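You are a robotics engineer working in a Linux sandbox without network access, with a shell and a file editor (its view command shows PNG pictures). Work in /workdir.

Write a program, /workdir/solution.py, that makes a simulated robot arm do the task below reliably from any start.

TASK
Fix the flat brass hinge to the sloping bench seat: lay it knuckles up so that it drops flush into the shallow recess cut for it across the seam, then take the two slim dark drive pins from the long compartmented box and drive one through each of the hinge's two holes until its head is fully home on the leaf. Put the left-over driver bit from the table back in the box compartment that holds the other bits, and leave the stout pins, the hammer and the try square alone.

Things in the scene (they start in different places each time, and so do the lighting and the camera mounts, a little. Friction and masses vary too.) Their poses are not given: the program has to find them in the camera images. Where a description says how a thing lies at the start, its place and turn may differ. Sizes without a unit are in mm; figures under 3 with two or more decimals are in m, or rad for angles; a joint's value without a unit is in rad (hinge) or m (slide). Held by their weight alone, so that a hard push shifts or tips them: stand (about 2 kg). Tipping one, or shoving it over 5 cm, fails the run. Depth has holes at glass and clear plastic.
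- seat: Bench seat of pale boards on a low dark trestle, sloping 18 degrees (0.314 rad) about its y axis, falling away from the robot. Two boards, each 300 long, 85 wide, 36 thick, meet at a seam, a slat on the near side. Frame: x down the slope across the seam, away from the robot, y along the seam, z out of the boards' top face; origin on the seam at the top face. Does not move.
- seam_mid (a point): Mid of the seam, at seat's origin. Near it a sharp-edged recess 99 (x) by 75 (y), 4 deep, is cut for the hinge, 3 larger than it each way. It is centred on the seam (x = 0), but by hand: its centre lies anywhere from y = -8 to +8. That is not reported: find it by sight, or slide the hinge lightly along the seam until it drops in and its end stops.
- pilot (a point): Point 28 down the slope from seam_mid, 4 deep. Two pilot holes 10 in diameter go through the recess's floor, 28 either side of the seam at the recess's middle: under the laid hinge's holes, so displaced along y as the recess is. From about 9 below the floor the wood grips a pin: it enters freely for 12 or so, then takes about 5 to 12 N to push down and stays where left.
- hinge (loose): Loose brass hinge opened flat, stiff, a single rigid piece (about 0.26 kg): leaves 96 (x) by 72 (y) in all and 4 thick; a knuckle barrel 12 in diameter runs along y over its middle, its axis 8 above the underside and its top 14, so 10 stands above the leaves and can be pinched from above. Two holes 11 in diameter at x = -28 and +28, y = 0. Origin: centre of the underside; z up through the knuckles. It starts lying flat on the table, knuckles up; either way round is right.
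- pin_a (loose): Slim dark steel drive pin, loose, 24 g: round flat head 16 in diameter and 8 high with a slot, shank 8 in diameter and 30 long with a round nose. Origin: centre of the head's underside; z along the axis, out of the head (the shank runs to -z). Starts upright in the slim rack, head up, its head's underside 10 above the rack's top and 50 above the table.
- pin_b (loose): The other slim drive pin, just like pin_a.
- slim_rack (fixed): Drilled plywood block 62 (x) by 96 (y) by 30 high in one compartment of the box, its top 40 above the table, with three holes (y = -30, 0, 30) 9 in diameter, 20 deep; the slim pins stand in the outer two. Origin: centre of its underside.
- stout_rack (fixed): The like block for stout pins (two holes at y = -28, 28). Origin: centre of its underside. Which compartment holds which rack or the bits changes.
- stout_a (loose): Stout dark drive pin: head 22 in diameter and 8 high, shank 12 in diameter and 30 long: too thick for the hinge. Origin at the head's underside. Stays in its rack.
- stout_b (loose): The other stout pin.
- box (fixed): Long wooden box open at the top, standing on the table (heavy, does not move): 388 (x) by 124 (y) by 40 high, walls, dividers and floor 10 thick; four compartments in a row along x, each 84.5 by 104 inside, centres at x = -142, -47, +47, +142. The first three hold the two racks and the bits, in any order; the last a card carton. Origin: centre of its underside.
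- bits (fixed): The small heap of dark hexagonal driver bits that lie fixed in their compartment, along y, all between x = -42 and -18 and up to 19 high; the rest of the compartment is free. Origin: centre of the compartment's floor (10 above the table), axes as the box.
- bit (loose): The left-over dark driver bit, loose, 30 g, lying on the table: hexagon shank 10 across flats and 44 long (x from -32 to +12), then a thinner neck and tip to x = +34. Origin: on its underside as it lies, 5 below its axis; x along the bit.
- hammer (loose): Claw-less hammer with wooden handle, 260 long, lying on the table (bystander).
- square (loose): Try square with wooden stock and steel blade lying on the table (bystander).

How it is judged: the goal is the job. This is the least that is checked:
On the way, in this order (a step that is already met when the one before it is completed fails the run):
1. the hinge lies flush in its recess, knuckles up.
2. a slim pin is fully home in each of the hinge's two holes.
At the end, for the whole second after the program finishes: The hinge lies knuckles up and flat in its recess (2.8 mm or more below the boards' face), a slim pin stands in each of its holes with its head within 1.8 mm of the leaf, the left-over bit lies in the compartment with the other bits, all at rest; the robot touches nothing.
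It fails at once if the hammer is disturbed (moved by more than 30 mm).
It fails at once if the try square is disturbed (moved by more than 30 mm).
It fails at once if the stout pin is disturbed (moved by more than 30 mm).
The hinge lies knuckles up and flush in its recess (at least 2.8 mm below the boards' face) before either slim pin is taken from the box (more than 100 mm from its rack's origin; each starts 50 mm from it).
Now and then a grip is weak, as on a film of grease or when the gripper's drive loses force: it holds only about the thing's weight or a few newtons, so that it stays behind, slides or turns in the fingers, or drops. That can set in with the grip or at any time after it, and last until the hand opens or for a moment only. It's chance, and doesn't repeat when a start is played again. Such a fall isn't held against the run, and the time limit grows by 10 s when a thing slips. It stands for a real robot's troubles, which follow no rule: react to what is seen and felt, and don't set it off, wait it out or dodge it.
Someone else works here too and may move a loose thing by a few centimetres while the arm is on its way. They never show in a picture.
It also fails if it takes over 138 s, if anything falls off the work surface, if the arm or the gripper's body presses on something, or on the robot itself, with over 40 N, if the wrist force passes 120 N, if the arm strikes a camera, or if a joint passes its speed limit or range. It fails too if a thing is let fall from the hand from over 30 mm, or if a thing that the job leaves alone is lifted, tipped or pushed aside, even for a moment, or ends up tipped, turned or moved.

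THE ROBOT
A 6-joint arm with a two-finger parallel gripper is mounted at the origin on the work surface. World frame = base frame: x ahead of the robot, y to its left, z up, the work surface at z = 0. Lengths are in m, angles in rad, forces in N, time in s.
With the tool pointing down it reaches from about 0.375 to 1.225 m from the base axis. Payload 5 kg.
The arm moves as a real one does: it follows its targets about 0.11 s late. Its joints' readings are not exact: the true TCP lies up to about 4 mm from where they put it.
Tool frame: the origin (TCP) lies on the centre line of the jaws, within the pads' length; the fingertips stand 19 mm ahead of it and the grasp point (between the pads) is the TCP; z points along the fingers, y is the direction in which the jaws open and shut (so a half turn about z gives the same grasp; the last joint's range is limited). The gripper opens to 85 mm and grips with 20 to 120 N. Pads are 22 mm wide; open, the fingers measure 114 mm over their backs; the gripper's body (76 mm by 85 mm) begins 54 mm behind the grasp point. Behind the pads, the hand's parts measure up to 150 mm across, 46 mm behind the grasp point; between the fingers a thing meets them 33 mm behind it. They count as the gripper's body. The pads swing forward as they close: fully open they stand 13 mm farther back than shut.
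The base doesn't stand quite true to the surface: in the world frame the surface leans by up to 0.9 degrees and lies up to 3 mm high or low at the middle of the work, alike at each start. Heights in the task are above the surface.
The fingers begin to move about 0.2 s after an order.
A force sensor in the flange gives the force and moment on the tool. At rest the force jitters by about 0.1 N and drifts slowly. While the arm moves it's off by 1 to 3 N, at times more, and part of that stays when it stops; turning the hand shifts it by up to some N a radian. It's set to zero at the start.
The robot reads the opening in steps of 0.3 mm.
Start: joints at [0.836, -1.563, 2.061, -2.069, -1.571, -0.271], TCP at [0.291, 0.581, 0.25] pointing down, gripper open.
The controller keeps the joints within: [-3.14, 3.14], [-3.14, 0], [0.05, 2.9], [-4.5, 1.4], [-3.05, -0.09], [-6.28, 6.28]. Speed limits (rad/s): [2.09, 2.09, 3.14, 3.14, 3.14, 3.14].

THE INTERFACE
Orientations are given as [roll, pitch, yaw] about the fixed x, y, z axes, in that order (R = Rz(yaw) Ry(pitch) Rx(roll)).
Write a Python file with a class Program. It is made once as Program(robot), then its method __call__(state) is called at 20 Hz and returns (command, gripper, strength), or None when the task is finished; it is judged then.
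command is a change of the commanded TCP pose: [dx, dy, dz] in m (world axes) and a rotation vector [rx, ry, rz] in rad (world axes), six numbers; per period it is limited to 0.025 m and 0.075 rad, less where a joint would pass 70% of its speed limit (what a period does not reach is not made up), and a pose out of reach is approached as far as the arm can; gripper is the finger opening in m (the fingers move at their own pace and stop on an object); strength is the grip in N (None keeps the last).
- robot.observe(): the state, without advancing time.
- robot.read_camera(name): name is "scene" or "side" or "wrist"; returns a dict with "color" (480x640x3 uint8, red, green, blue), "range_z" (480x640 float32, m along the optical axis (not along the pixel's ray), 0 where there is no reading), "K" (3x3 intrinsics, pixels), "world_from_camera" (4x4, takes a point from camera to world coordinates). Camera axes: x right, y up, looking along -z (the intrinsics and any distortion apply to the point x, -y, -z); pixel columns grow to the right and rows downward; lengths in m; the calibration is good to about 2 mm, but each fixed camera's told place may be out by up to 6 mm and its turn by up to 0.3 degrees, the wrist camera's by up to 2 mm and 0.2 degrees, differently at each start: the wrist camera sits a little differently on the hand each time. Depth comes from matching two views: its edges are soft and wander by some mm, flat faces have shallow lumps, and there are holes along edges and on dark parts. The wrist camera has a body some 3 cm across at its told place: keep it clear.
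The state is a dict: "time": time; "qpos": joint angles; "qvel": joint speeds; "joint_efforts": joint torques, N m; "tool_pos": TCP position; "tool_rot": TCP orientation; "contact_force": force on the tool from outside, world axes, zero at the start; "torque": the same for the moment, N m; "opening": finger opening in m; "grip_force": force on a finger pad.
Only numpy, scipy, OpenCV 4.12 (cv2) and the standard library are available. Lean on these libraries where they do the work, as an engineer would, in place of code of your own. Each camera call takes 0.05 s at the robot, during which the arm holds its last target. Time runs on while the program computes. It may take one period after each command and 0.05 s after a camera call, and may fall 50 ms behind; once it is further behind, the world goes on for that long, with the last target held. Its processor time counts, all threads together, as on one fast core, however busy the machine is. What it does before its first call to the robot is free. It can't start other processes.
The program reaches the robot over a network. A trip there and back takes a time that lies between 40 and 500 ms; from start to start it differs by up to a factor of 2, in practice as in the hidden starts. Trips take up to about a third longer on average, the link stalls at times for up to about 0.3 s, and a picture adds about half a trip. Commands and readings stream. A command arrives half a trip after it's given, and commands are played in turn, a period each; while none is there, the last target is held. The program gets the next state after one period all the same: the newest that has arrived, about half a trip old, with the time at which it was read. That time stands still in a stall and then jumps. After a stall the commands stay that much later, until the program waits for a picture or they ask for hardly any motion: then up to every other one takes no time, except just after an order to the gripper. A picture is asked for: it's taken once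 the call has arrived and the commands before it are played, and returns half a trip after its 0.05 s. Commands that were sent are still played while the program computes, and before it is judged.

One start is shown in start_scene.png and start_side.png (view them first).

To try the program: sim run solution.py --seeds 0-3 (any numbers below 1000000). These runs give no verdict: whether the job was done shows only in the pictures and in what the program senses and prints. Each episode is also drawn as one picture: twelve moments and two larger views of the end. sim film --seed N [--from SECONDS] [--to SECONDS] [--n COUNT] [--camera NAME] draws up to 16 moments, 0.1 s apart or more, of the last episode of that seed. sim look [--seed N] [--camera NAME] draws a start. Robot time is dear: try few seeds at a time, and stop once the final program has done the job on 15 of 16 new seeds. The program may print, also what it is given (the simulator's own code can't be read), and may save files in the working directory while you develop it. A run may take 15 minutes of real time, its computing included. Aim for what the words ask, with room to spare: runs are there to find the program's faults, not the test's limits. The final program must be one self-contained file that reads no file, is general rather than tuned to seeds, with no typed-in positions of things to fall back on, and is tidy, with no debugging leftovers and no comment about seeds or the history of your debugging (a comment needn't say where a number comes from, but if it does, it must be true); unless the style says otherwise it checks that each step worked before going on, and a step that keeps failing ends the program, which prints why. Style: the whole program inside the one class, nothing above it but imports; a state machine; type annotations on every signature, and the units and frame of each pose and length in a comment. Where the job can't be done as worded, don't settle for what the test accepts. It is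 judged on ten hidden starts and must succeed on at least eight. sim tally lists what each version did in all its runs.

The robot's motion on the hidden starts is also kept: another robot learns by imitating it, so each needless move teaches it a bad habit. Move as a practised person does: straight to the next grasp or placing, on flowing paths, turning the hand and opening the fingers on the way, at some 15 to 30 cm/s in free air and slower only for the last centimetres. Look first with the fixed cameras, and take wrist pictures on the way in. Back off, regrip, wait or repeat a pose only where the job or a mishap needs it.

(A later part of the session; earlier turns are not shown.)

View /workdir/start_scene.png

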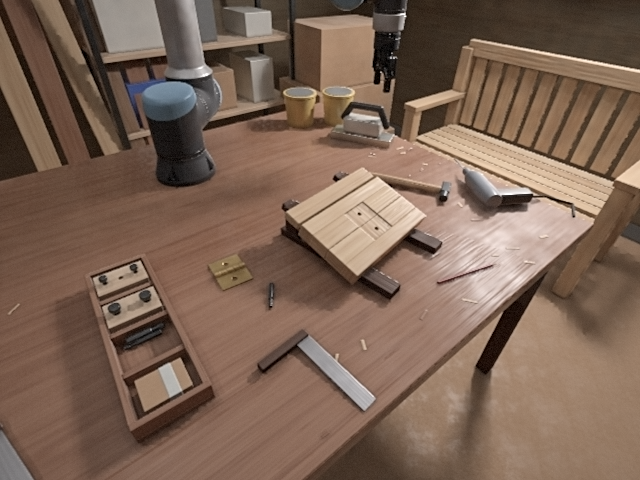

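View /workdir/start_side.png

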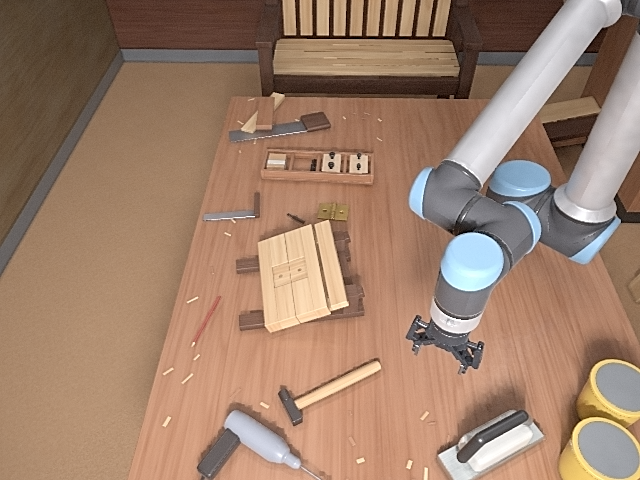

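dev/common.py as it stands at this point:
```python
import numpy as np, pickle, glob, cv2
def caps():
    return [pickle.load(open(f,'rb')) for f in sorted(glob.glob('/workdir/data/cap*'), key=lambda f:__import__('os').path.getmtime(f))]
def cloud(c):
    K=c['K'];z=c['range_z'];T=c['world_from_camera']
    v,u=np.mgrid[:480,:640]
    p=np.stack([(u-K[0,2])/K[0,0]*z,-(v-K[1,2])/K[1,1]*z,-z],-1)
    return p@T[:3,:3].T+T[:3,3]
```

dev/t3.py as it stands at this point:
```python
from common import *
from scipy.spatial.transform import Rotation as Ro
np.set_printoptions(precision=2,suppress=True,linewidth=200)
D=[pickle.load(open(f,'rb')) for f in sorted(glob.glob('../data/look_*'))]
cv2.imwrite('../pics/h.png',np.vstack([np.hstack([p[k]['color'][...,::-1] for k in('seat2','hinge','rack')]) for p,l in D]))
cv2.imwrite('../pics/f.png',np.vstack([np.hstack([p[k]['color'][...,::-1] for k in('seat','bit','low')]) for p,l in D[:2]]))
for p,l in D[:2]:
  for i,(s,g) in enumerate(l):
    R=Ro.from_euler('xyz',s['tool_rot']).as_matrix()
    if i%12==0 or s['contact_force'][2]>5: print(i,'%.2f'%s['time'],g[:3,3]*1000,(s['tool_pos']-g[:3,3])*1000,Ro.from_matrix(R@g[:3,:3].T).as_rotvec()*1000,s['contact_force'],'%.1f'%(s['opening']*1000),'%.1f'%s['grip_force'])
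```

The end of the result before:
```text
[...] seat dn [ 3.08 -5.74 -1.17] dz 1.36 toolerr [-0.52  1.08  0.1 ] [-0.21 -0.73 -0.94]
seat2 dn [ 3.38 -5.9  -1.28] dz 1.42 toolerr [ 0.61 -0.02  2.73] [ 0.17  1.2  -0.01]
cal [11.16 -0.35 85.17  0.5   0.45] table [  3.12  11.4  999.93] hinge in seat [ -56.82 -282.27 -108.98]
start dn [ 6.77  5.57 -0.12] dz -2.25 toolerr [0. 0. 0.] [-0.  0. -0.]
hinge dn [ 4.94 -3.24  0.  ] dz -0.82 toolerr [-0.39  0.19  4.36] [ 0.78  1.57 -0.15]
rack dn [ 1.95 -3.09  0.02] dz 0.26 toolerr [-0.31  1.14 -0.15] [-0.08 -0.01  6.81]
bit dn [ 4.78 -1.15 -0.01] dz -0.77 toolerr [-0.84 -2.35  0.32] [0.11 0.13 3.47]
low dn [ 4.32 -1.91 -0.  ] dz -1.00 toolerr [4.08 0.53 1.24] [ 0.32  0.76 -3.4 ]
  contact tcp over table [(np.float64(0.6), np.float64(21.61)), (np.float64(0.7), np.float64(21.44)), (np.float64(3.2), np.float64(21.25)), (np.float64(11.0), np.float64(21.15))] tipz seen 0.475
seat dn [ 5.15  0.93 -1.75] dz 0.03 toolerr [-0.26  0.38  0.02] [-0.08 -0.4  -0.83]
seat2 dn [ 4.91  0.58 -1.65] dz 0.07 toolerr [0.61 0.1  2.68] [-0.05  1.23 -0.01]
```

```bash
cd /workdir; cat > solution.py <<'E'
from collections import Counter, deque
from typing import Any, Callable, Generator, Iterator, Optional

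import cv2
import numpy as np
from scipy import ndimage, optimize
from scipy.spatial.transform import Rotation


class Program:
    """Lays the hinge in its recess, drives the two slim pins and puts the spare bit away.

    A state machine: each state is a generator that yields one order per period and returns the name of the
    next state. The scene camera gives the rough layout; a wrist picture on the way in gives each exact pose.

    Units: lengths in m, angles in rad, forces in N, times in s, throughout.
    Poses are 4x4 matrices that take a thing's own frame (as in the task) to the world, unless a comment names
    another frame. Points are in the world frame unless a comment names another. A pin and the bit are both
    treated as rods: z along the axis, towards the thick end.
    """

    Array = np.ndarray
    Picture = dict[str, Any]
    Order = tuple[np.ndarray, float, float]
    State = Generator[Order, None, str]
    Action = Generator[Order, None, Any]

    PERIOD = 0.05       # s
    FREE_SPEED = 0.28   # m/s, TCP in free air
    ACCELERATION = 0.7  # m/s^2, TCP
    TURN_RATE = 1.2     # rad/s, hand
    STIFFNESS = 21e3    # N/m, hand pressed on a hard face
    MAX_TRIES = 6       # entries into one state before the program gives up

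    TIP = 0.019         # m, fingertips along tool z, jaws nearly shut
    LEAF = 0.004        # m, leaf thickness and recess depth
    HOLES = (-0.028, 0.028)                         # m, x in the hinge and recess frames
    HEAD = 0.008        # m, height and radius of a slim pin's head
    SHANK = 0.030       # m, length of a pin's shank
    COMPARTMENTS = (-0.142, -0.047, 0.047, 0.142)   # m, x in the box frame
    PIN = ((0.0, 0.008, 0.008), (-0.029, 0.0, 0.004))           # m, rod frame: cylinders (z from, z to, radius)
    BIT = ((-0.012, 0.032, 0.0053), (-0.034, -0.012, 0.0035))   # m, likewise

    def __init__(self, robot: Any) -> None:
        cv2.setNumThreads(1)
        self.robot = robot
        self.rng = np.random.default_rng(0)
        self.states: dict[str, Callable[[], Program.State]] = {
            "survey": self._survey,
            "pick hinge": self._pick_hinge, "lay hinge": self._lay_hinge, "check hinge": self._check_hinge,
            "find hinge": self._find_hinge,
            "pick pin": self._pick_pin, "drive pin": self._drive_pin, "check pins": self._check_pins,
            "press pin": self._press_pin, "find pin": self._find_pin, "rescue pin": self._rescue_pin,
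            "pick bit": self._pick_bit, "stow bit": self._stow_bit, "check bit": self._check_bit,
            "find bit": self._find_bit,
        }
        self.name = "survey"
        self.running: Optional[Program.State] = self._survey()
        self.tries: Counter[str] = Counter()
        self.trouble = ""

        self.state: dict[str, Any] = {}
        self.sent: deque[np.ndarray] = deque(maxlen=30)  # latest commanded TCP positions, newest first
        self.delay = 0.5                                 # s, from an order until its effect is read back
        self.goal = np.eye(4)                            # commanded TCP pose
        self.jaws, self.strength = 0.085, 40.0           # ordered opening (m) and grip (N)
        self.camera_in_tool = np.eye(4)                  # told pose of the wrist camera, tool frame
        self.mount_error = np.zeros(3)                   # m, tool frame: true minus told camera position

        self.table = self.recess = self.box = np.eye(4)  # recess: origin at the middle of its floor
        self.hinge = self.pin = self.bit = np.eye(4)
        self.slim_x = self.bits_x = 0.0                  # m, box frame: middles of two compartments
        self.obstacles = np.zeros((0, 3))                # points on everything that stands above the table
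        self.held = np.eye(4)                            # pose of the gripped thing, tool frame
        self.held_width = 0.0                            # m, opening on the gripped thing; 0 if none
        self.lost_at = np.zeros(3)                       # TCP position where a thing left the hand
        self.hinge_in_recess = np.eye(4)                 # pose of the laid hinge, recess frame
        self.lay_nudge = np.zeros(2)                     # m, recess frame: correction after a failed laying
        self.empty_holes = list(self.HOLES)

    def __call__(self, state: dict[str, Any]) -> Optional[Order]:
        if not self.state:
            self.goal = self._tool(state)
        self.state = state
        while self.running is not None:
            try:
                return next(self.running)
            except StopIteration as finished:
                self._enter(finished.value)
        return None

    def _enter(self, name: str) -> None:
        """Switches to the named state, or ends the program."""
        self.tries[name] += 1
        self.running = None
        if name == "done":
            print(f"Job done after {self.state['time']:.1f} s.")
        elif name == "give up" or self.tries[name] > self.MAX_TRIES:
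            print(f"Giving up in '{self.name}': {self.trouble}.")
        else:
            self.name, self.running = name, self.states[name]()

    def _mishap(self, trouble: str, next_state: str) -> str:
        """Reports what went wrong and passes on the state that deals with it."""
        self.trouble = trouble
        print(f"{self.state['time']:.1f} s, {self.name}: {trouble}.")
        return next_state

    # ------------------------------------------------------------------ states

#STATES
    # ------------------------------------------------------------------ motion

#MOTION
    # ------------------------------------------------------------------ seeing

    def _picture(self, camera: str) -> Picture:
        """Takes a picture. Adds each pixel's point (nan without depth), hue, saturation and value; for the
        wrist camera also the TCP pose at that moment and a mask of the pixels that show the hand."""
        picture = dict(self.robot.read_camera(camera))
        pose = picture["world_from_camera"].copy()
        if camera == "wrist":
            picture["tool"] = pose @ np.linalg.inv(self.camera_in_tool)
            pose[:3, 3] += picture["tool"][:3, :3] @ self.mount_error
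        picture["pose"] = pose
        (fx, _, cx), (_, fy, cy) = picture["K"][:2]
        depth = np.where(picture["range_z"] > 0, picture["range_z"], np.nan)
        columns, rows = np.arange(depth.shape[1]), np.arange(depth.shape[0])[:, None]
        rays = np.dstack([depth * (columns - cx) / fx, depth * (cy - rows) / fy, -depth])  # m, camera frame
        picture["points"] = cv2.transform(rays.astype(np.float32), pose[:3])
        picture["hsv"] = cv2.cvtColor(cv2.blur(picture["color"].astype(np.float32), (3, 3)), cv2.COLOR_RGB2HSV)
        if camera == "wrist":
            x, y, z = cv2.split(self._local(picture["tool"], picture["points"]))  # m, tool frame
            off_centre = np.abs(y) - self.state["opening"] / 2
            pads = (np.abs(x) < 0.014) & (z < self.TIP + 0.003) & (off_centre > -0.001) & (off_centre < 0.017)
            picture["hand"] = cv2.dilate((pads | (z < -0.012)).astype(np.uint8), np.ones((7, 7))) > 0
        return picture

    def _calibrate_wrist(self) -> bool:
        """Finds the wrist camera's mounting error from where it sees the open pads."""
        picture = self._picture("wrist")
        self.camera_in_tool = np.linalg.inv(self.goal) @ picture["pose"]
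        x, y, z = cv2.split(self._local(self.goal, picture["points"]))  # m, tool frame as the camera has it
        pads = (z > -0.022) & (z < -0.002)
        faces = pads & (np.abs(x) < 0.006) & (np.abs(y) < 0.047)
        flanks = pads & (x > 0.006) & (np.abs(np.abs(y) - 0.046) < 0.002)
        if min(np.sum(faces & (y < 0)), np.sum(faces & (y > 0)), np.sum(flanks)) < 30:
            return False
        left, right = np.median(y[faces & (y < 0)]), np.median(y[faces & (y > 0)])
        middle = np.median(x[flanks]) - 0.011
        # The tip is the strongest edge along the inner face of the pad that is turned to the camera.
        along = np.arange(0.0, 0.012, 0.00005)
        face = np.stack(np.broadcast_arrays(middle + np.linspace(-0.004, 0.004, 15)[:, None], left, along), -1)
        pixels = self._project(picture, self._world(self.goal, face)).astype(np.float32)
        shade = cv2.remap(picture["color"].astype(np.float32), pixels, None, cv2.INTER_CUBIC).mean(axis=(0, 2))
        tip = along[np.argmax(ndimage.gaussian_filter1d(shade, 10, order=1))]
        self.mount_error = -np.array([middle, (left + right) / 2, tip - 0.0060])
        return bool(np.linalg.norm(self.mount_error) < 0.006)

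    def _see_layout(self, picture: Picture) -> Optional[str]:
        """Finds the rough poses of everything in a scene picture. Returns the name of what is missing."""
        points, hsv = picture["points"].reshape(-1, 3), picture["hsv"].reshape(-1, 3)
        reach = np.hypot(points[:, 0], points[:, 1])
        inside = (points[:, 0] > 0) & (reach > 0.25) & (reach < 1.2) & (np.abs(points[:, 2] - 0.08) < 0.11)
        points, hsv = points[inside], hsv[inside]
        self.table = self._fit_plane(points[points[:, 2] < 0.03], 0.003)
        height = self._local(self.table, points)[:, 2]
        self.obstacles = self._thin(points[height > 0.02])
        seat, box = self._see_seat(points[height > 0.05]), self._see_box(points)
        if seat is None or box is None:
            return "seat" if seat is None else "box"
        self.recess, self.box = seat @ self._shift(z=-self.LEAF), box

        in_box = self._local(box, points)
        low = (height > 0) & (height < 0.018) & np.any(np.abs(in_box[:, :2]) > (0.2, 0.068), axis=1)
        table_hue = np.median(hsv[np.abs(height) < 0.002, 0])
        yellow = points[low & (hsv[:, 0] > table_hue + 5) & (hsv[:, 0] < 80)]
        patches = [self._rectangle(yellow[part]) for part in self._clusters(yellow, 0.006, 150)]
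        misfits = [abs(length - 0.1) + abs(width - 0.074) for _, length, width in patches]
        if min(misfits, default=1.0) > 0.035:
            return "hinge"
        self.hinge = patches[int(np.argmin(misfits))][0]

        # The bit is a dull sliver of the right length and height with bare table around it.
        raised = low & (height > 0.0042)
        slivers, colours, best = points[raised], hsv[raised], 0.045
        table_red = np.median(np.prod(hsv[np.abs(height) < 0.002, 1:], axis=1))
        for part in self._clusters(slivers, 0.004, 25):
            pose, length, width = self._rectangle(slivers[part])
            redness = np.median(np.prod(colours[part, 1:], axis=1)) / table_red
            misfit = abs(length - 0.064) + abs(width - 0.01) + 0.03 * redness
            if misfit < best and np.linalg.norm(self.obstacles[:, :2] - pose[:2, 3], axis=1).min() > 0.025:
                best, self.bit = misfit, self._frame(self._world(pose, (0, 0, 0.005)), pose[:3, 0], pose[:3, 2])
        return "bit" if best == 0.045 else None

    def _see_seat(self, points: Array) -> Optional[Array]:
        """Pose of the seat: the face that slopes 18 degrees and is 0.3 m long."""
        up = self.table[:3, 2]
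        for part in self._clusters(points, 0.012, 1000):
            face = points[part]
            for tolerance in (0.003, 0.002):
                plane = self._fit_plane(face, tolerance)
                plane = self._frame(plane[:3, 3], plane[:3, 2], -up)
                local = self._local(plane, face)
                low, high = np.percentile(local[np.abs(local[:, 2]) < 0.003], (0.5, 99.5), axis=0)
                face = face[local[:, 0] > high[0] - 0.15]  # drops the slat, which lies lower than the boards
            if abs(np.arccos(plane[:3, 2] @ up) - 0.314) < 0.06 and abs(high[1] - low[1] - 0.3) < 0.03:
                return plane @ self._shift(high[0] - 0.083, (low[1] + high[1]) / 2)
        return None

    def _see_box(self, points: Array) -> Optional[Array]:
        """Pose of the box. Also notes which compartments hold the slim pins and the bits."""
        rim = points[np.abs(self._local(self.table, points)[:, 2] - 0.039) < 0.007]
        for part in self._clusters(rim, 0.008, 500):
            box, length, width = self._rectangle(rim[part])
            if abs(length - 0.395) > 0.025 or abs(width - 0.124) > 0.02:
                continue
            for pose in (box, box @ self._shift(yaw=np.pi)):
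                x, y, z = self._local(pose, points).T
                contents = [z[(np.abs(x - middle) < 0.035) & (np.abs(y) < 0.045)] for middle in self.COMPARTMENTS]
                hollow = np.array([np.mean(heights < 0.025) for heights in contents])
                heads = np.array([np.mean(heights > 0.05) for heights in contents])
                bits = int(np.argmax(hollow))
                if bits < 3 and heads[3] < 0.02:
                    slim = min((k for k in range(3) if k != bits), key=heads.__getitem__)
                    self.slim_x, self.bits_x = self.COMPARTMENTS[slim], self.COMPARTMENTS[bits]
                    return pose
        return None

    def _see_recess(self, picture: Picture) -> Optional[Array]:
        """Pose of the recess, from the boards' face and the two dark pilot holes."""
        frame = self._see_boards(picture)
        if frame is None:
            return None
        step, half = 0.0005, 0.07  # m per pixel and half width of the top view
        colour, height = self._top_view(picture, frame, step, half)
        shade = np.log(colour.mean(axis=2) + 10)
        shade[height > 0.008] = np.median(shade[np.abs(height) < 0.008])
        darkness = cv2.medianBlur((cv2.GaussianBlur(shade, (0, 0), 16) - cv2.GaussianBlur(shade, (0, 0), 5)), 3)
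        apart = round(self.HOLES[1] / step)
        pairs = np.minimum(darkness[:, 2 * apart:], darkness[:, :-2 * apart])[70:-70]
        row, column = np.unravel_index(np.argmax(pairs), pairs.shape)
        if pairs[row, column] < 0.1:
            return None
        frame = frame @ self._shift((column + apart) * step - half, (row + 70) * step - half)
        return self._snap(picture, frame, np.vstack([self._circle(x, 0.005) for x in self.HOLES]), 0.06, True)

    def _see_boards(self, picture: Picture) -> Optional[Array]:
        """The recess pose, with its height and tilt renewed from the boards around it."""
        x, y, z = cv2.split(np.abs(self._local(self.recess, picture["points"])))
        face = (x < 0.072) & (y < 0.13) & (z < 0.018) & ((x > 0.06) | (y > 0.052)) & ~picture["hand"]
        if face.sum() < 2000:
            return None
        plane = self._fit_plane(picture["points"][face], 0.0015) @ self._shift(z=-self.LEAF)
        return self._laid_on(self.recess, plane)

    def _see_hinge(self, picture: Picture, near: Array, radius: float = 0.1, gripped: bool = False) -> Optional[Array]:
        """Pose of the hinge, if it lies knuckles up within `radius` of the pose `near`."""
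        hue, saturation, _ = cv2.split(picture["hsv"])
        brass = (hue > 35) & (hue < 60) & (saturation > 0.42)
        local = self._local(near, picture["points"])
        around = (np.hypot(local[..., 0], local[..., 1]) < radius) & ~picture["hand"]
        if np.sum(brass & around) < 1500:
            return None
        leaf = self._laid_on(near, self._fit_plane(picture["points"][brass & around], 0.0012))
        if not gripped:
            points = picture["points"][around & (cv2.blur(brass.astype(np.float32), (15, 15)) > 0.4)]
            barrel = self._local(leaf, points)
            barrel = barrel[np.abs(barrel[:, 2] - 0.009) < 0.002, :2]
            if len(barrel) < 150:
                return None
            dx, dy, x, y = cv2.fitLine(barrel, cv2.DIST_WELSCH, 0.004, 1e-5, 1e-3).ravel()
            leaf = leaf @ self._shift(x, y, yaw=np.arctan(-dx / dy))
        # Along the barrel: where a strip as long as the hinge takes in most brass and least else.
        x, y, z = cv2.split(self._local(leaf, picture["points"]))
        strip = (np.abs(np.abs(x) - 0.028) < 0.016) & (np.abs(y) < 0.08) & (z < 0.003) & ~picture["hand"]
        view, edges = self._top_view(picture, leaf, 0.0005, 0.08, np.where(brass, 1.0, -1.0) * (~picture["hand"] & ~(z > 0.003)))[0], None
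        votes = view[:, np.abs(np.abs(np.linspace(-0.08, 0.08, view.shape[1])) - 0.028) < 0.016].sum(axis=1)
        slide = np.argmax(np.convolve(votes, np.ones(145), "same")) * 0.0005 - 0.08
        outline = [self._circle(x, 0.0055) for x in self.HOLES]
        for side in (-1, 1):
            outline += [np.linspace((0.048 * side, -0.034, 1, 0), (0.048 * side, 0.034, 1, 0), 40),
                        np.linspace((0.01, 0.036 * side, 0, 1), (0.046, 0.036 * side, 0, 1), 24),
                        np.linspace((-0.01, 0.036 * side, 0, 1), (-0.046, 0.036 * side, 0, 1), 24)]
        leaf = self._snap(picture, leaf @ self._shift(y=slide), np.vstack(outline), 0.04, False)
        return leaf @ self._shift(z=-self.LEAF)

    def _see_head(self, picture: Picture, top: Array) -> Array:
        """Pose of an upright slim pin, refined from the rough pose `top` of its head's upper face."""
        local = self._local(top, picture["points"])
        face = (np.hypot(local[..., 0], local[..., 1]) < 0.006) & (np.abs(local[..., 2]) < 0.004)
        top = top @ self._shift(z=float(np.median(local[face, 2])))
        rim = self._circle(0.0, self.HEAD)
        camera = self._local(top, picture["pose"][:3, 3])[:2]
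        far_side = rim[:, 2:] @ camera < 0.2 * np.linalg.norm(camera)  # on the near side the flank hides the edge
        return self._snap(picture, top, rim[far_side], 0.0, True) @ self._shift(z=-self.HEAD)

    def _see_racked_pins(self, picture: Picture) -> list[Array]:
        """Poses of the slim pins that stand in their rack."""
        rack = self.box @ self._shift(self.slim_x, z=0.04)  # middle of the rack's top
        x, y, z = cv2.split(self._local(rack, picture["points"]))
        around = (np.abs(x) < 0.04) & (np.abs(y) < 0.058) & ~picture["hand"]
        if np.sum(around & (np.abs(z) < 0.01)) < 2000:
            return []
        rack = self._laid_on(rack, self._fit_plane(picture["points"][around & (np.abs(z) < 0.01)], 0.0012))
        points = picture["points"][around]
        points = points[np.abs(self._local(rack, points)[:, 2] - 0.021) < 0.0055]
        pins = []
        for part in self._clusters(points, 0.002, 150):
            local = self._local(rack, points[part])
            low, high = np.percentile(local, (2, 98), axis=0)
            if np.all(np.abs(high - low - 0.014)[:2] < 0.004):
                x, y, _ = (low + high) / 2
                pins.append(self._see_head(picture, rack @ self._shift(x, y, np.median(local[:, 2]))))
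        return pins

    def _see_rods(self, picture: Picture, shape: tuple) -> list[Array]:
        """Poses of the loose steel rods of the given shape that lie in view."""
        height = cv2.medianBlur(np.nan_to_num(picture["points"][..., 2], nan=1.0), 5)
        ground = cv2.morphologyEx(height, cv2.MORPH_OPEN, np.ones((61, 61)))
        _, saturation, value = cv2.split(picture["hsv"])
        steel = (saturation * value < 0.22 * value + 8) & (height - ground > 0.003) & ~picture["hand"]
        labels, _ = ndimage.label(cv2.morphologyEx(steel.astype(np.uint8), cv2.MORPH_CLOSE, np.ones((7, 7))))
        length = shape[0][1] - shape[1][0]
        rods = []
        for label in np.flatnonzero(np.bincount(labels.ravel())[1:] > 120) + 1:
            points = picture["points"][(labels == label) & steel & (picture["range_z"] > 0)]
            if len(points) < 80:
                continue
            axis = np.linalg.eigh(np.cov(points.T))[1][:, 2]
            rough = self._frame(points.mean(axis=0), axis, self.table[:3, 2])
            low, high = np.percentile(self._local(rough, points), (1, 99), axis=0)
            if abs(high[2] - low[2] - length) > 0.2 * length or high[1] - low[1] > 0.02 or abs(axis[2]) > 0.75:
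                continue
            middle = rough @ self._shift(-0.003, 0, (low[2] + high[2]) / 2)
            fits = [self._fit_rod(points, middle @ turn @ self._shift(z=length / 2 - shape[0][1]), shape)
                    for turn in (np.eye(4), np.diag([1.0, -1, -1, 1]))]
            pose, misfit = min(fits, key=lambda fit: fit[1])
            if misfit < 0.001:
                rods.append(pose)
        return rods

    def _fit_rod(self, points: Array, rough: Array, shape: tuple) -> tuple[Array, float]:
        """Fits a rod's surface to points, from the pose `rough`. Returns its pose and the mean misfit (m)."""
        local = self._local(rough, points[::len(points) // 400 + 1]).astype(float)

        def moved(change: np.ndarray) -> np.ndarray:
            return self._shift(*change[:3] * 0.001) @ self._turn((change[3] * 0.05, change[4] * 0.05, 0))

        def gaps(change: np.ndarray) -> np.ndarray:
            x, y, z = self._local(moved(change), local).T
            return 1000 * np.min([self._box_distance(np.column_stack([np.hypot(x, y) - radius,
                                                                      np.maximum(low - z, z - high)]))
                                  for low, high, radius in shape], axis=0)

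        fit = optimize.least_squares(gaps, np.zeros(5), loss="soft_l1", f_scale=0.5, max_nfev=15)
        return rough @ moved(fit.x), float(np.mean(np.abs(fit.fun))) / 1000

    def _snap(self, picture: Picture, frame: Array, outline: Array, turn: float, dark_inside: bool) -> Array:
        """Slides `frame` in its plane, by up to 3 mm and `turn`, until the outline lies on edges in the picture.
        Each row of the outline is a point (x, y in m, in `frame`) and its outward normal."""
        step, half = 0.00025, float(np.abs(outline[:, :2]).max()) + 0.007
        colour, height = self._top_view(picture, frame, step, half)
        shade = cv2.GaussianBlur(np.log(colour + 25), (0, 0), 1.2)
        hidden = cv2.dilate(cv2.medianBlur((height > 0.004).astype(np.uint8), 3), np.ones((9, 9))) > 0
        slopes = [cv2.Sobel(shade, cv2.CV_32F, 1 - k, k) * ~hidden[..., None] for k in (0, 1)]
        x, y, normal_x, normal_y = outline.T.astype(np.float32)
        best = np.zeros(3)
        for scale in (1.0, 0.25, 0.07):
            shifts, turns = np.linspace(-0.003, 0.003, 13 if scale == 1 else 7), np.unique(np.linspace(-turn, turn, 7))
            trials = best + scale * np.stack(np.meshgrid(shifts, shifts, turns), -1).reshape(-1, 3)
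            dx, dy, angle = trials.T[..., None].astype(np.float32)
            columns, rows = (x - angle * y + dx + half) / step, (y + angle * x + dy + half) / step
            across = sum(cv2.remap(slope, columns, rows, cv2.INTER_LINEAR) * normal[:, None]
                         for slope, normal in zip(slopes, (normal_x, normal_y)))
            contrast = (across if dark_inside else np.abs(across)) @ np.full(3, 1 / 3, np.float32)
            best = trials[np.argmax(np.arcsinh(contrast * 4).sum(axis=1))]
        return frame @ self._shift(best[0], best[1], yaw=best[2])

    def _top_view(self, picture: Picture, frame: Array, step: float, half: float,
                  layer: Optional[Array] = None) -> tuple[Array, Array]:
        """The picture's colour (or another layer) laid onto the xy plane of `frame`, over +-`half` at `step` per
        pixel, and the height above that plane of what each pixel shows."""
        size = (round(2 * half / step) + 1,) * 2
        to_camera = (np.linalg.inv(picture["pose"]) @ frame)[:3, [0, 1, 3]]
        warp = picture["K"] @ np.diag([1, -1, -1]) @ to_camera @ [[step, 0, -half], [0, step, -half], [0, 0, 1]]
        layer = picture["color"] if layer is None else layer
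        height = np.where(picture["hand"], 1, self._local(frame, picture["points"])[..., 2])
        return (cv2.warpPerspective(layer.astype(np.float32), warp, size, flags=cv2.INTER_LINEAR | cv2.WARP_INVERSE_MAP),
                cv2.warpPerspective(height, warp, size, flags=cv2.INTER_NEAREST | cv2.WARP_INVERSE_MAP, borderValue=1))

    def _project(self, picture: Picture, points: Array) -> Array:
        """Pixel (column, row) of each point."""
        pixels = (self._local(picture["pose"], points) * (1, -1, -1)) @ picture["K"].T
        return pixels[..., :2] / pixels[..., 2:]

    def _fit_plane(self, points: Array, tolerance: float) -> Array:
        """A frame, z upwards, on the plane that has most points within `tolerance` (RANSAC, then least squares)."""
        points = points[::len(points) // 4000 + 1].astype(float)
        a, b, c = points[self.rng.integers(len(points), size=(3, 60))]
        normals = np.cross(b - a, c - a)
        near = np.abs(points @ normals.T - np.sum(a * normals, axis=1)) < tolerance * np.linalg.norm(normals, axis=1)
        near = near[:, np.argmax(near.sum(axis=0))]
        for _ in range(3):
            centre, normal = points[near].mean(axis=0), np.linalg.eigh(np.cov(points[near].T))[1][:, 0]
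            near = np.abs((points - centre) @ normal) < tolerance
        return self._frame(centre, np.copysign(1, normal[2]) * normal, np.array([1.0, 0, 0]))

    def _rectangle(self, points: Array) -> tuple[Array, float, float]:
        """Pose on the table (x along its length), length and width of the least rectangle around the points."""
        (x, y), sides, degrees = cv2.minAreaRect(self._local(self.table, points)[:, :2].astype(np.float32))
        yaw = np.radians(degrees) + (0 if sides[0] > sides[1] else np.pi / 2)
        return self.table @ self._shift(x, y, yaw=np.arctan(np.tan(yaw))), max(sides), min(sides)

    @staticmethod
    def _clusters(points: Array, cell: float, least: int) -> Iterator[Array]:
        """Masks of the groups of at least `least` points that hang together on a grid seen from above."""
        if len(points) >= least:
            cells = ((points[:, :2] - points[:, :2].min(axis=0)) / cell).astype(int)
            grid = np.zeros(cells.max(axis=0) + 1, bool)
            grid[tuple(cells.T)] = True
            labels = ndimage.label(grid, np.ones((3, 3)))[0][tuple(cells.T)]
            for label in np.flatnonzero(np.bincount(labels) >= least):
                yield labels == label

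    @staticmethod
    def _thin(points: Array) -> Array:
        """One point per occupied 6 mm cube."""
        return points[np.unique(np.floor(points / 0.006).astype(np.int64) @ (1, 1 << 10, 1 << 20), return_index=True)[1]]

    @staticmethod
    def _circle(x: float, radius: float) -> Array:
        """Outline (see _snap) of a circle about (x, 0)."""
        angles = np.linspace(0, 2 * np.pi, 40, endpoint=False)
        normals = np.column_stack([np.cos(angles), np.sin(angles)])
        return np.hstack([(x, 0) + radius * normals, normals])

    # ------------------------------------------------------------------ geometry

    @staticmethod
    def _shift(x: float = 0.0, y: float = 0.0, z: float = 0.0, yaw: float = 0.0) -> Array:
        """The pose at (x, y, z), turned by `yaw` about z."""
        cos, sin = np.cos(yaw), np.sin(yaw)
        return np.array([[cos, -sin, 0, x], [sin, cos, 0, y], [0, 0, 1, z], [0, 0, 0, 1]], float)

    @staticmethod
    def _turn(rotation_vector: Any) -> Array:
        """The pose that is turned about the origin by a rotation vector."""
        pose = np.eye(4)
        pose[:3, :3] = Rotation.from_rotvec(rotation_vector).as_matrix()
        return pose

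    @staticmethod
    def _frame(origin: Array, z_axis: Array, towards: Array) -> Array:
        """The pose at `origin` with the given z axis and its x axis as near to `towards` as can be."""
        z = z_axis / np.linalg.norm(z_axis)
        y = np.cross(z, towards)
        y /= np.linalg.norm(y)
        return np.vstack([np.column_stack([np.cross(y, z), y, z, origin]), (0, 0, 0, 1)])

    def _laid_on(self, pose: Array, plane: Array) -> Array:
        """`pose` moved and tilted onto the xy plane of `plane`."""
        origin = pose[:3, 3] - self._local(plane, pose[:3, 3])[2] * plane[:3, 2]
        return self._frame(origin, plane[:3, 2], pose[:3, 0])

    @staticmethod
    def _local(frame: Array, points: Array) -> Array:
        """Points (last axis x, y, z) expressed in `frame`."""
        if points.ndim == 3:
            return cv2.transform(points, np.linalg.inv(frame)[:3])
        return ((points - frame[:3, 3]) @ frame[:3, :3]).astype(points.dtype)

    @staticmethod
    def _world(frame: Array, points: Any) -> Array:
        """Points given in `frame`, expressed in its parent frame."""
        return np.asarray(points) @ frame[:3, :3].T + frame[:3, 3]

    @staticmethod
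    def _box_distance(excess: Array) -> Array:
        """Signed distance to a box, from how far each point (row) lies beyond its faces along each axis."""
        return np.linalg.norm(np.maximum(excess, 0), axis=-1) + np.minimum(excess.max(axis=-1), 0)

    @staticmethod
    def _tool(state: dict[str, Any]) -> Array:
        """The TCP pose in a state."""
        pose = np.eye(4)
        pose[:3, :3], pose[:3, 3] = Rotation.from_euler("xyz", state["tool_rot"]).as_matrix(), state["tool_pos"]
        return pose
E
cp solution.py dev/core.py; cd dev; cat > off.py <<'E'
from common import *
import re,time
from scipy.spatial.transform import Rotation as Ro
np.set_printoptions(precision=2,suppress=True,linewidth=200)
src=open('/workdir/solution.py').read()
ns={};exec(src,ns);P0=ns['Program']
class Fake:
    def read_camera(s,n): return s.pic
class P(P0):
    def __getattr__(s,n): return lambda:None
    def load(s,pic,cam='wrist',opening=None):
        s.robot.pic=pic
        if opening is not None: s.state={'opening':opening}
        return s._picture(cam)
def rel(a,b):
    T=np.linalg.inv(a)@b
    return np.r_[T[:3,3]*1000,np.degrees(Ro.from_matrix(T[:3,:3]).as_rotvec())]
def draw(p,pic,im,pose,pts,col=(0,0,255)):
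    for u,v in p._project(pic,p._world(pose,pts)): cv2.circle(im,(int((u+.5)*2*16-8),int((v+.5)*2*16-8)),12,col,-1,cv2.LINE_AA,4)
def big(pic): return cv2.resize(pic['color'][...,::-1],None,fx=2,fy=2,interpolation=cv2.INTER_CUBIC)
def circ(x,r,z,n=16): a=np.linspace(0,6.283,n,endpoint=False); return np.c_[x+r*np.cos(a),r*np.sin(a),0*a+z]
HP=np.vstack([circ(-.028,.0055,.004),circ(.028,.0055,.004)]+[np.linspace((s*.048,-.036,.004),(s*.048,.036,.004),12) for s in(-1,1)]+[np.linspace((-.048,s*.036,.004),(.048,s*.036,.004),14) for s in(-1,1)])
RP=np.vstack([circ(-.028,.005,0),circ(.028,.005,0)]+[np.linspace((s*.0495,-.0375,.004),(s*.0495,.0375,.004),12) for s in(-1,1)]+[np.linspace((-.0495,s*.0375,.004),(.0495,s*.0375,.004),14) for s in(-1,1)])
def rodp(shape): return np.vstack([circ(0,r,z,12) for a,b,r in shape for z in(a,b)])
E
cat > t5.py <<'E'
from off import *
for c in caps():
    p=P(Fake());p.state=c['state'];p.goal=p._tool(c['state']);p.robot.pic=c['wrist'];ok=p._calibrate_wrist()
    t=time.time();r=p._see_layout(p.load(c['scene'],'scene'));print(ok,p.mount_error*1000,r,p.slim_x,p.bits_x,p.hinge[:3,3],p.bit[:3,3],'%.3f'%(time.time()-t))
rows=[]
for f in sorted(glob.glob('../data/look_*')):
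    pics,l=pickle.load(open(f,'rb'))
    p=P(Fake());p.state=l[0][0];p.goal=p._tool(p.state);p.robot.pic=pics['start'];ok=p._calibrate_wrist()
    r=p._see_layout(p.load(pics['scene'],'scene'));print(ok,p.mount_error*1000,r,p.slim_x,p.bits_x,p.hinge[:3,3],p.bit[:3,3])
    row=[]
    for k in('seat','seat2'):
        t=time.time();pic=p.load(pics[k],opening=.04);r=p._see_recess(pic);print(k,rel(p.recess,r),time.time()-t);p.recess=r
    im=big(pic);draw(p,pic,im,r,RP);row.append(im[40:540,320:960])
    t=time.time();pic=p.load(pics['hinge']);r=p._see_hinge(pic,p.hinge);print('hinge',rel(p.hinge,r),time.time()-t)
    im=big(pic);draw(p,pic,im,r,HP);row.append(im[260:760,220:860])
    pic=p.load(pics['low'],opening=0);r2=p._see_hinge(pic,p.hinge);print('hinge low',None if r2 is None else rel(r,r2))
    t=time.time();pic=p.load(pics['rack'],opening=.04);pins=p._see_racked_pins(pic);print('pins',[rel(p.box,q) for q in pins],np.linalg.norm(pins[0][:3,3]-pins[1][:3,3])*1000,time.time()-t)
    im=big(pic)
    for q in pins: draw(p,pic,im,q,circ(0,.008,.008))
    row.append(im[260:760,320:960])
    for k in('hinge','bit'):
        t=time.time();pic=p.load(pics[k]);rods=p._see_rods(pic,p.BIT);print('bit',k,[(p._local(p.bit,q[:3,3])*1000,q[:3,2]) for q in rods],time.time()-t)
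    rows.append(np.hstack(row))
cv2.imwrite('../pics/h.png',np.vstack(rows))
E
python3 t5.py
```

View /workdir/pics/h.png

```text
True [0.96 0.3  2.3 ] None -0.142 0.047 [ 0.5  -0.14  0.01] [ 0.64 -0.12  0.01] 0.070
True [-0.53  0.92  2.75] None -0.142 0.047 [ 0.55 -0.12 -0.  ] [ 0.66 -0.06  0.  ] 0.070
True [1.3  0.81 1.3 ] None 0.047 -0.047 [ 0.45 -0.07  0.  ] [ 0.64 -0.54  0.01] 0.066
True [1.01 2.36 1.85] None -0.047 0.047 [ 0.53 -0.11 -0.  ] [ 0.66 -0.11  0.  ] 0.069
True [-0.62  0.9   0.45] None 0.047 -0.142 [ 0.48 -0.14  0.  ] [ 0.61 -0.08  0.01] 0.064
True [-1.41  0.62  0.35] None -0.142 0.047 [ 0.51 -0.13  0.  ] [ 0.68 -0.18  0.01] 0.063
True [0.15 1.49 2.2 ] None -0.142 0.047 [ 0.51 -0.12  0.  ] [ 0.6  -0.04  0.01] 0.070
True [-0.17  0.41  3.25] None -0.047 0.047 [ 0.54 -0.06  0.  ] [ 0.69 -0.06  0.01] 0.065
True [0.49 1.86 1.75] None -0.142 0.047 [ 0.48 -0.17 -0.  ] [ 0.61 -0.15  0.  ]
seat [-7.91 10.41  3.24  0.42  0.34 -0.57] 0.03828763961791992
seat2 [ 0.32  0.14  0.01 -0.03 -0.01 -0.21] 0.03635096549987793
hinge [11.94 15.73  3.24  0.69  0.08  0.47] 0.06489133834838867
hinge low [-0.91 -1.07 -0.08 -0.05  0.2   0.12]
pins [array([-141.88,  -23.07,   52.21,    0.57,    0.27,    0.  ]), array([-141.31,   36.34,   52.87,    0.57,    0.27,    0.  ])] 59.41584685290953 0.03037261962890625
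bit hinge [(array([ 2.74, -5.32, -6.39]), array([-0.95,  0.3 ,  0.  ]))] 0.04117178916931152
bit bit [(array([ 3.04, -5.56, -7.42]), array([-0.96,  0.29, -0.  ]))] 0.040067195892333984
True [1.55 2.28 0.6 ] None -0.142 0.047 [ 0.52 -0.06  0.  ] [ 0.69 -0.1   0.01]
seat [-6.1   3.42 -2.94 -0.14  0.59  0.37] 0.029541015625
seat2 [ 0.5   0.07  0.13  0.02 -0.02  0.05] 0.0294797420501709
hinge [-0.85 -2.32 -1.91  0.17  0.49 -0.9 ] 0.04569864273071289
hinge low [ 0.74 -0.56  0.21  0.19 -0.14 -0.12]
pins [array([-136.37,   30.05,   48.98,    0.41,    0.17,    0.  ]), array([-136.53,  -29.51,   48.59,    0.41,    0.17,    0.  ])] 59.562200555970705 0.02832818031311035
bit hinge [(array([-3.29,  2.38, -0.91]), array([-0.85,  0.52, -0.  ]))] 0.03716468811035156
bit bit [] 0.016231775283813477
True [1.47 0.54 0.4 ] None -0.047 0.047 [ 0.45 -0.05  0.  ] [ 0.58 -0.12  0.01]
seat [-1.43 12.56  1.1   0.29  0.05 -0.57] 0.03136277198791504
seat2 [ 0.11  0.25  0.06 -0.    0.01  0.16] 0.035391807556152344
hinge [ 1.17 10.   -0.32  0.37  0.02  0.42] 0.05472970008850098
hinge low [-0.22 -6.91 -0.04 -0.16  0.06  0.1 ]
pins [array([-41.57, -21.43,  48.94,   0.32,   0.03,   0.  ]), array([-41.02,  37.84,  49.27,   0.32,   0.03,   0.  ])] 59.27697437967736 0.02964949607849121
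bit hinge [(array([-0.55, -9.16,  1.17]), array([-1.  , -0.08,  0.  ]))] 0.03143024444580078
bit bit [] 0.021464824676513672
True [-0.17  0.35  1.65] None 0.047 -0.047 [ 0.49 -0.06  0.  ] [ 0.65 -0.05  0.01]
seat [ 0.74  7.68 -1.74 -0.03  0.24  0.73] 0.02844977378845215
seat2 [ 0.39 -0.39  0.07  0.04 -0.03 -0.53] 0.029786348342895508
hinge [-12.95 -11.93  -2.2    0.1    0.27  -0.15] 0.043797969818115234
hinge low None
pins [array([ 54.85, -25.83,  48.59,   0.18,   0.25,   0.  ]), array([55.41, 33.44, 48.69,  0.18,  0.25,  0.  ])] 59.275116950703044 0.028126955032348633
bit hinge [] 0.015965938568115234
bit bit [(array([-2.27, -3.73,  0.82]), array([-0.94,  0.35, -0.  ]))] 0.03222203254699707
```

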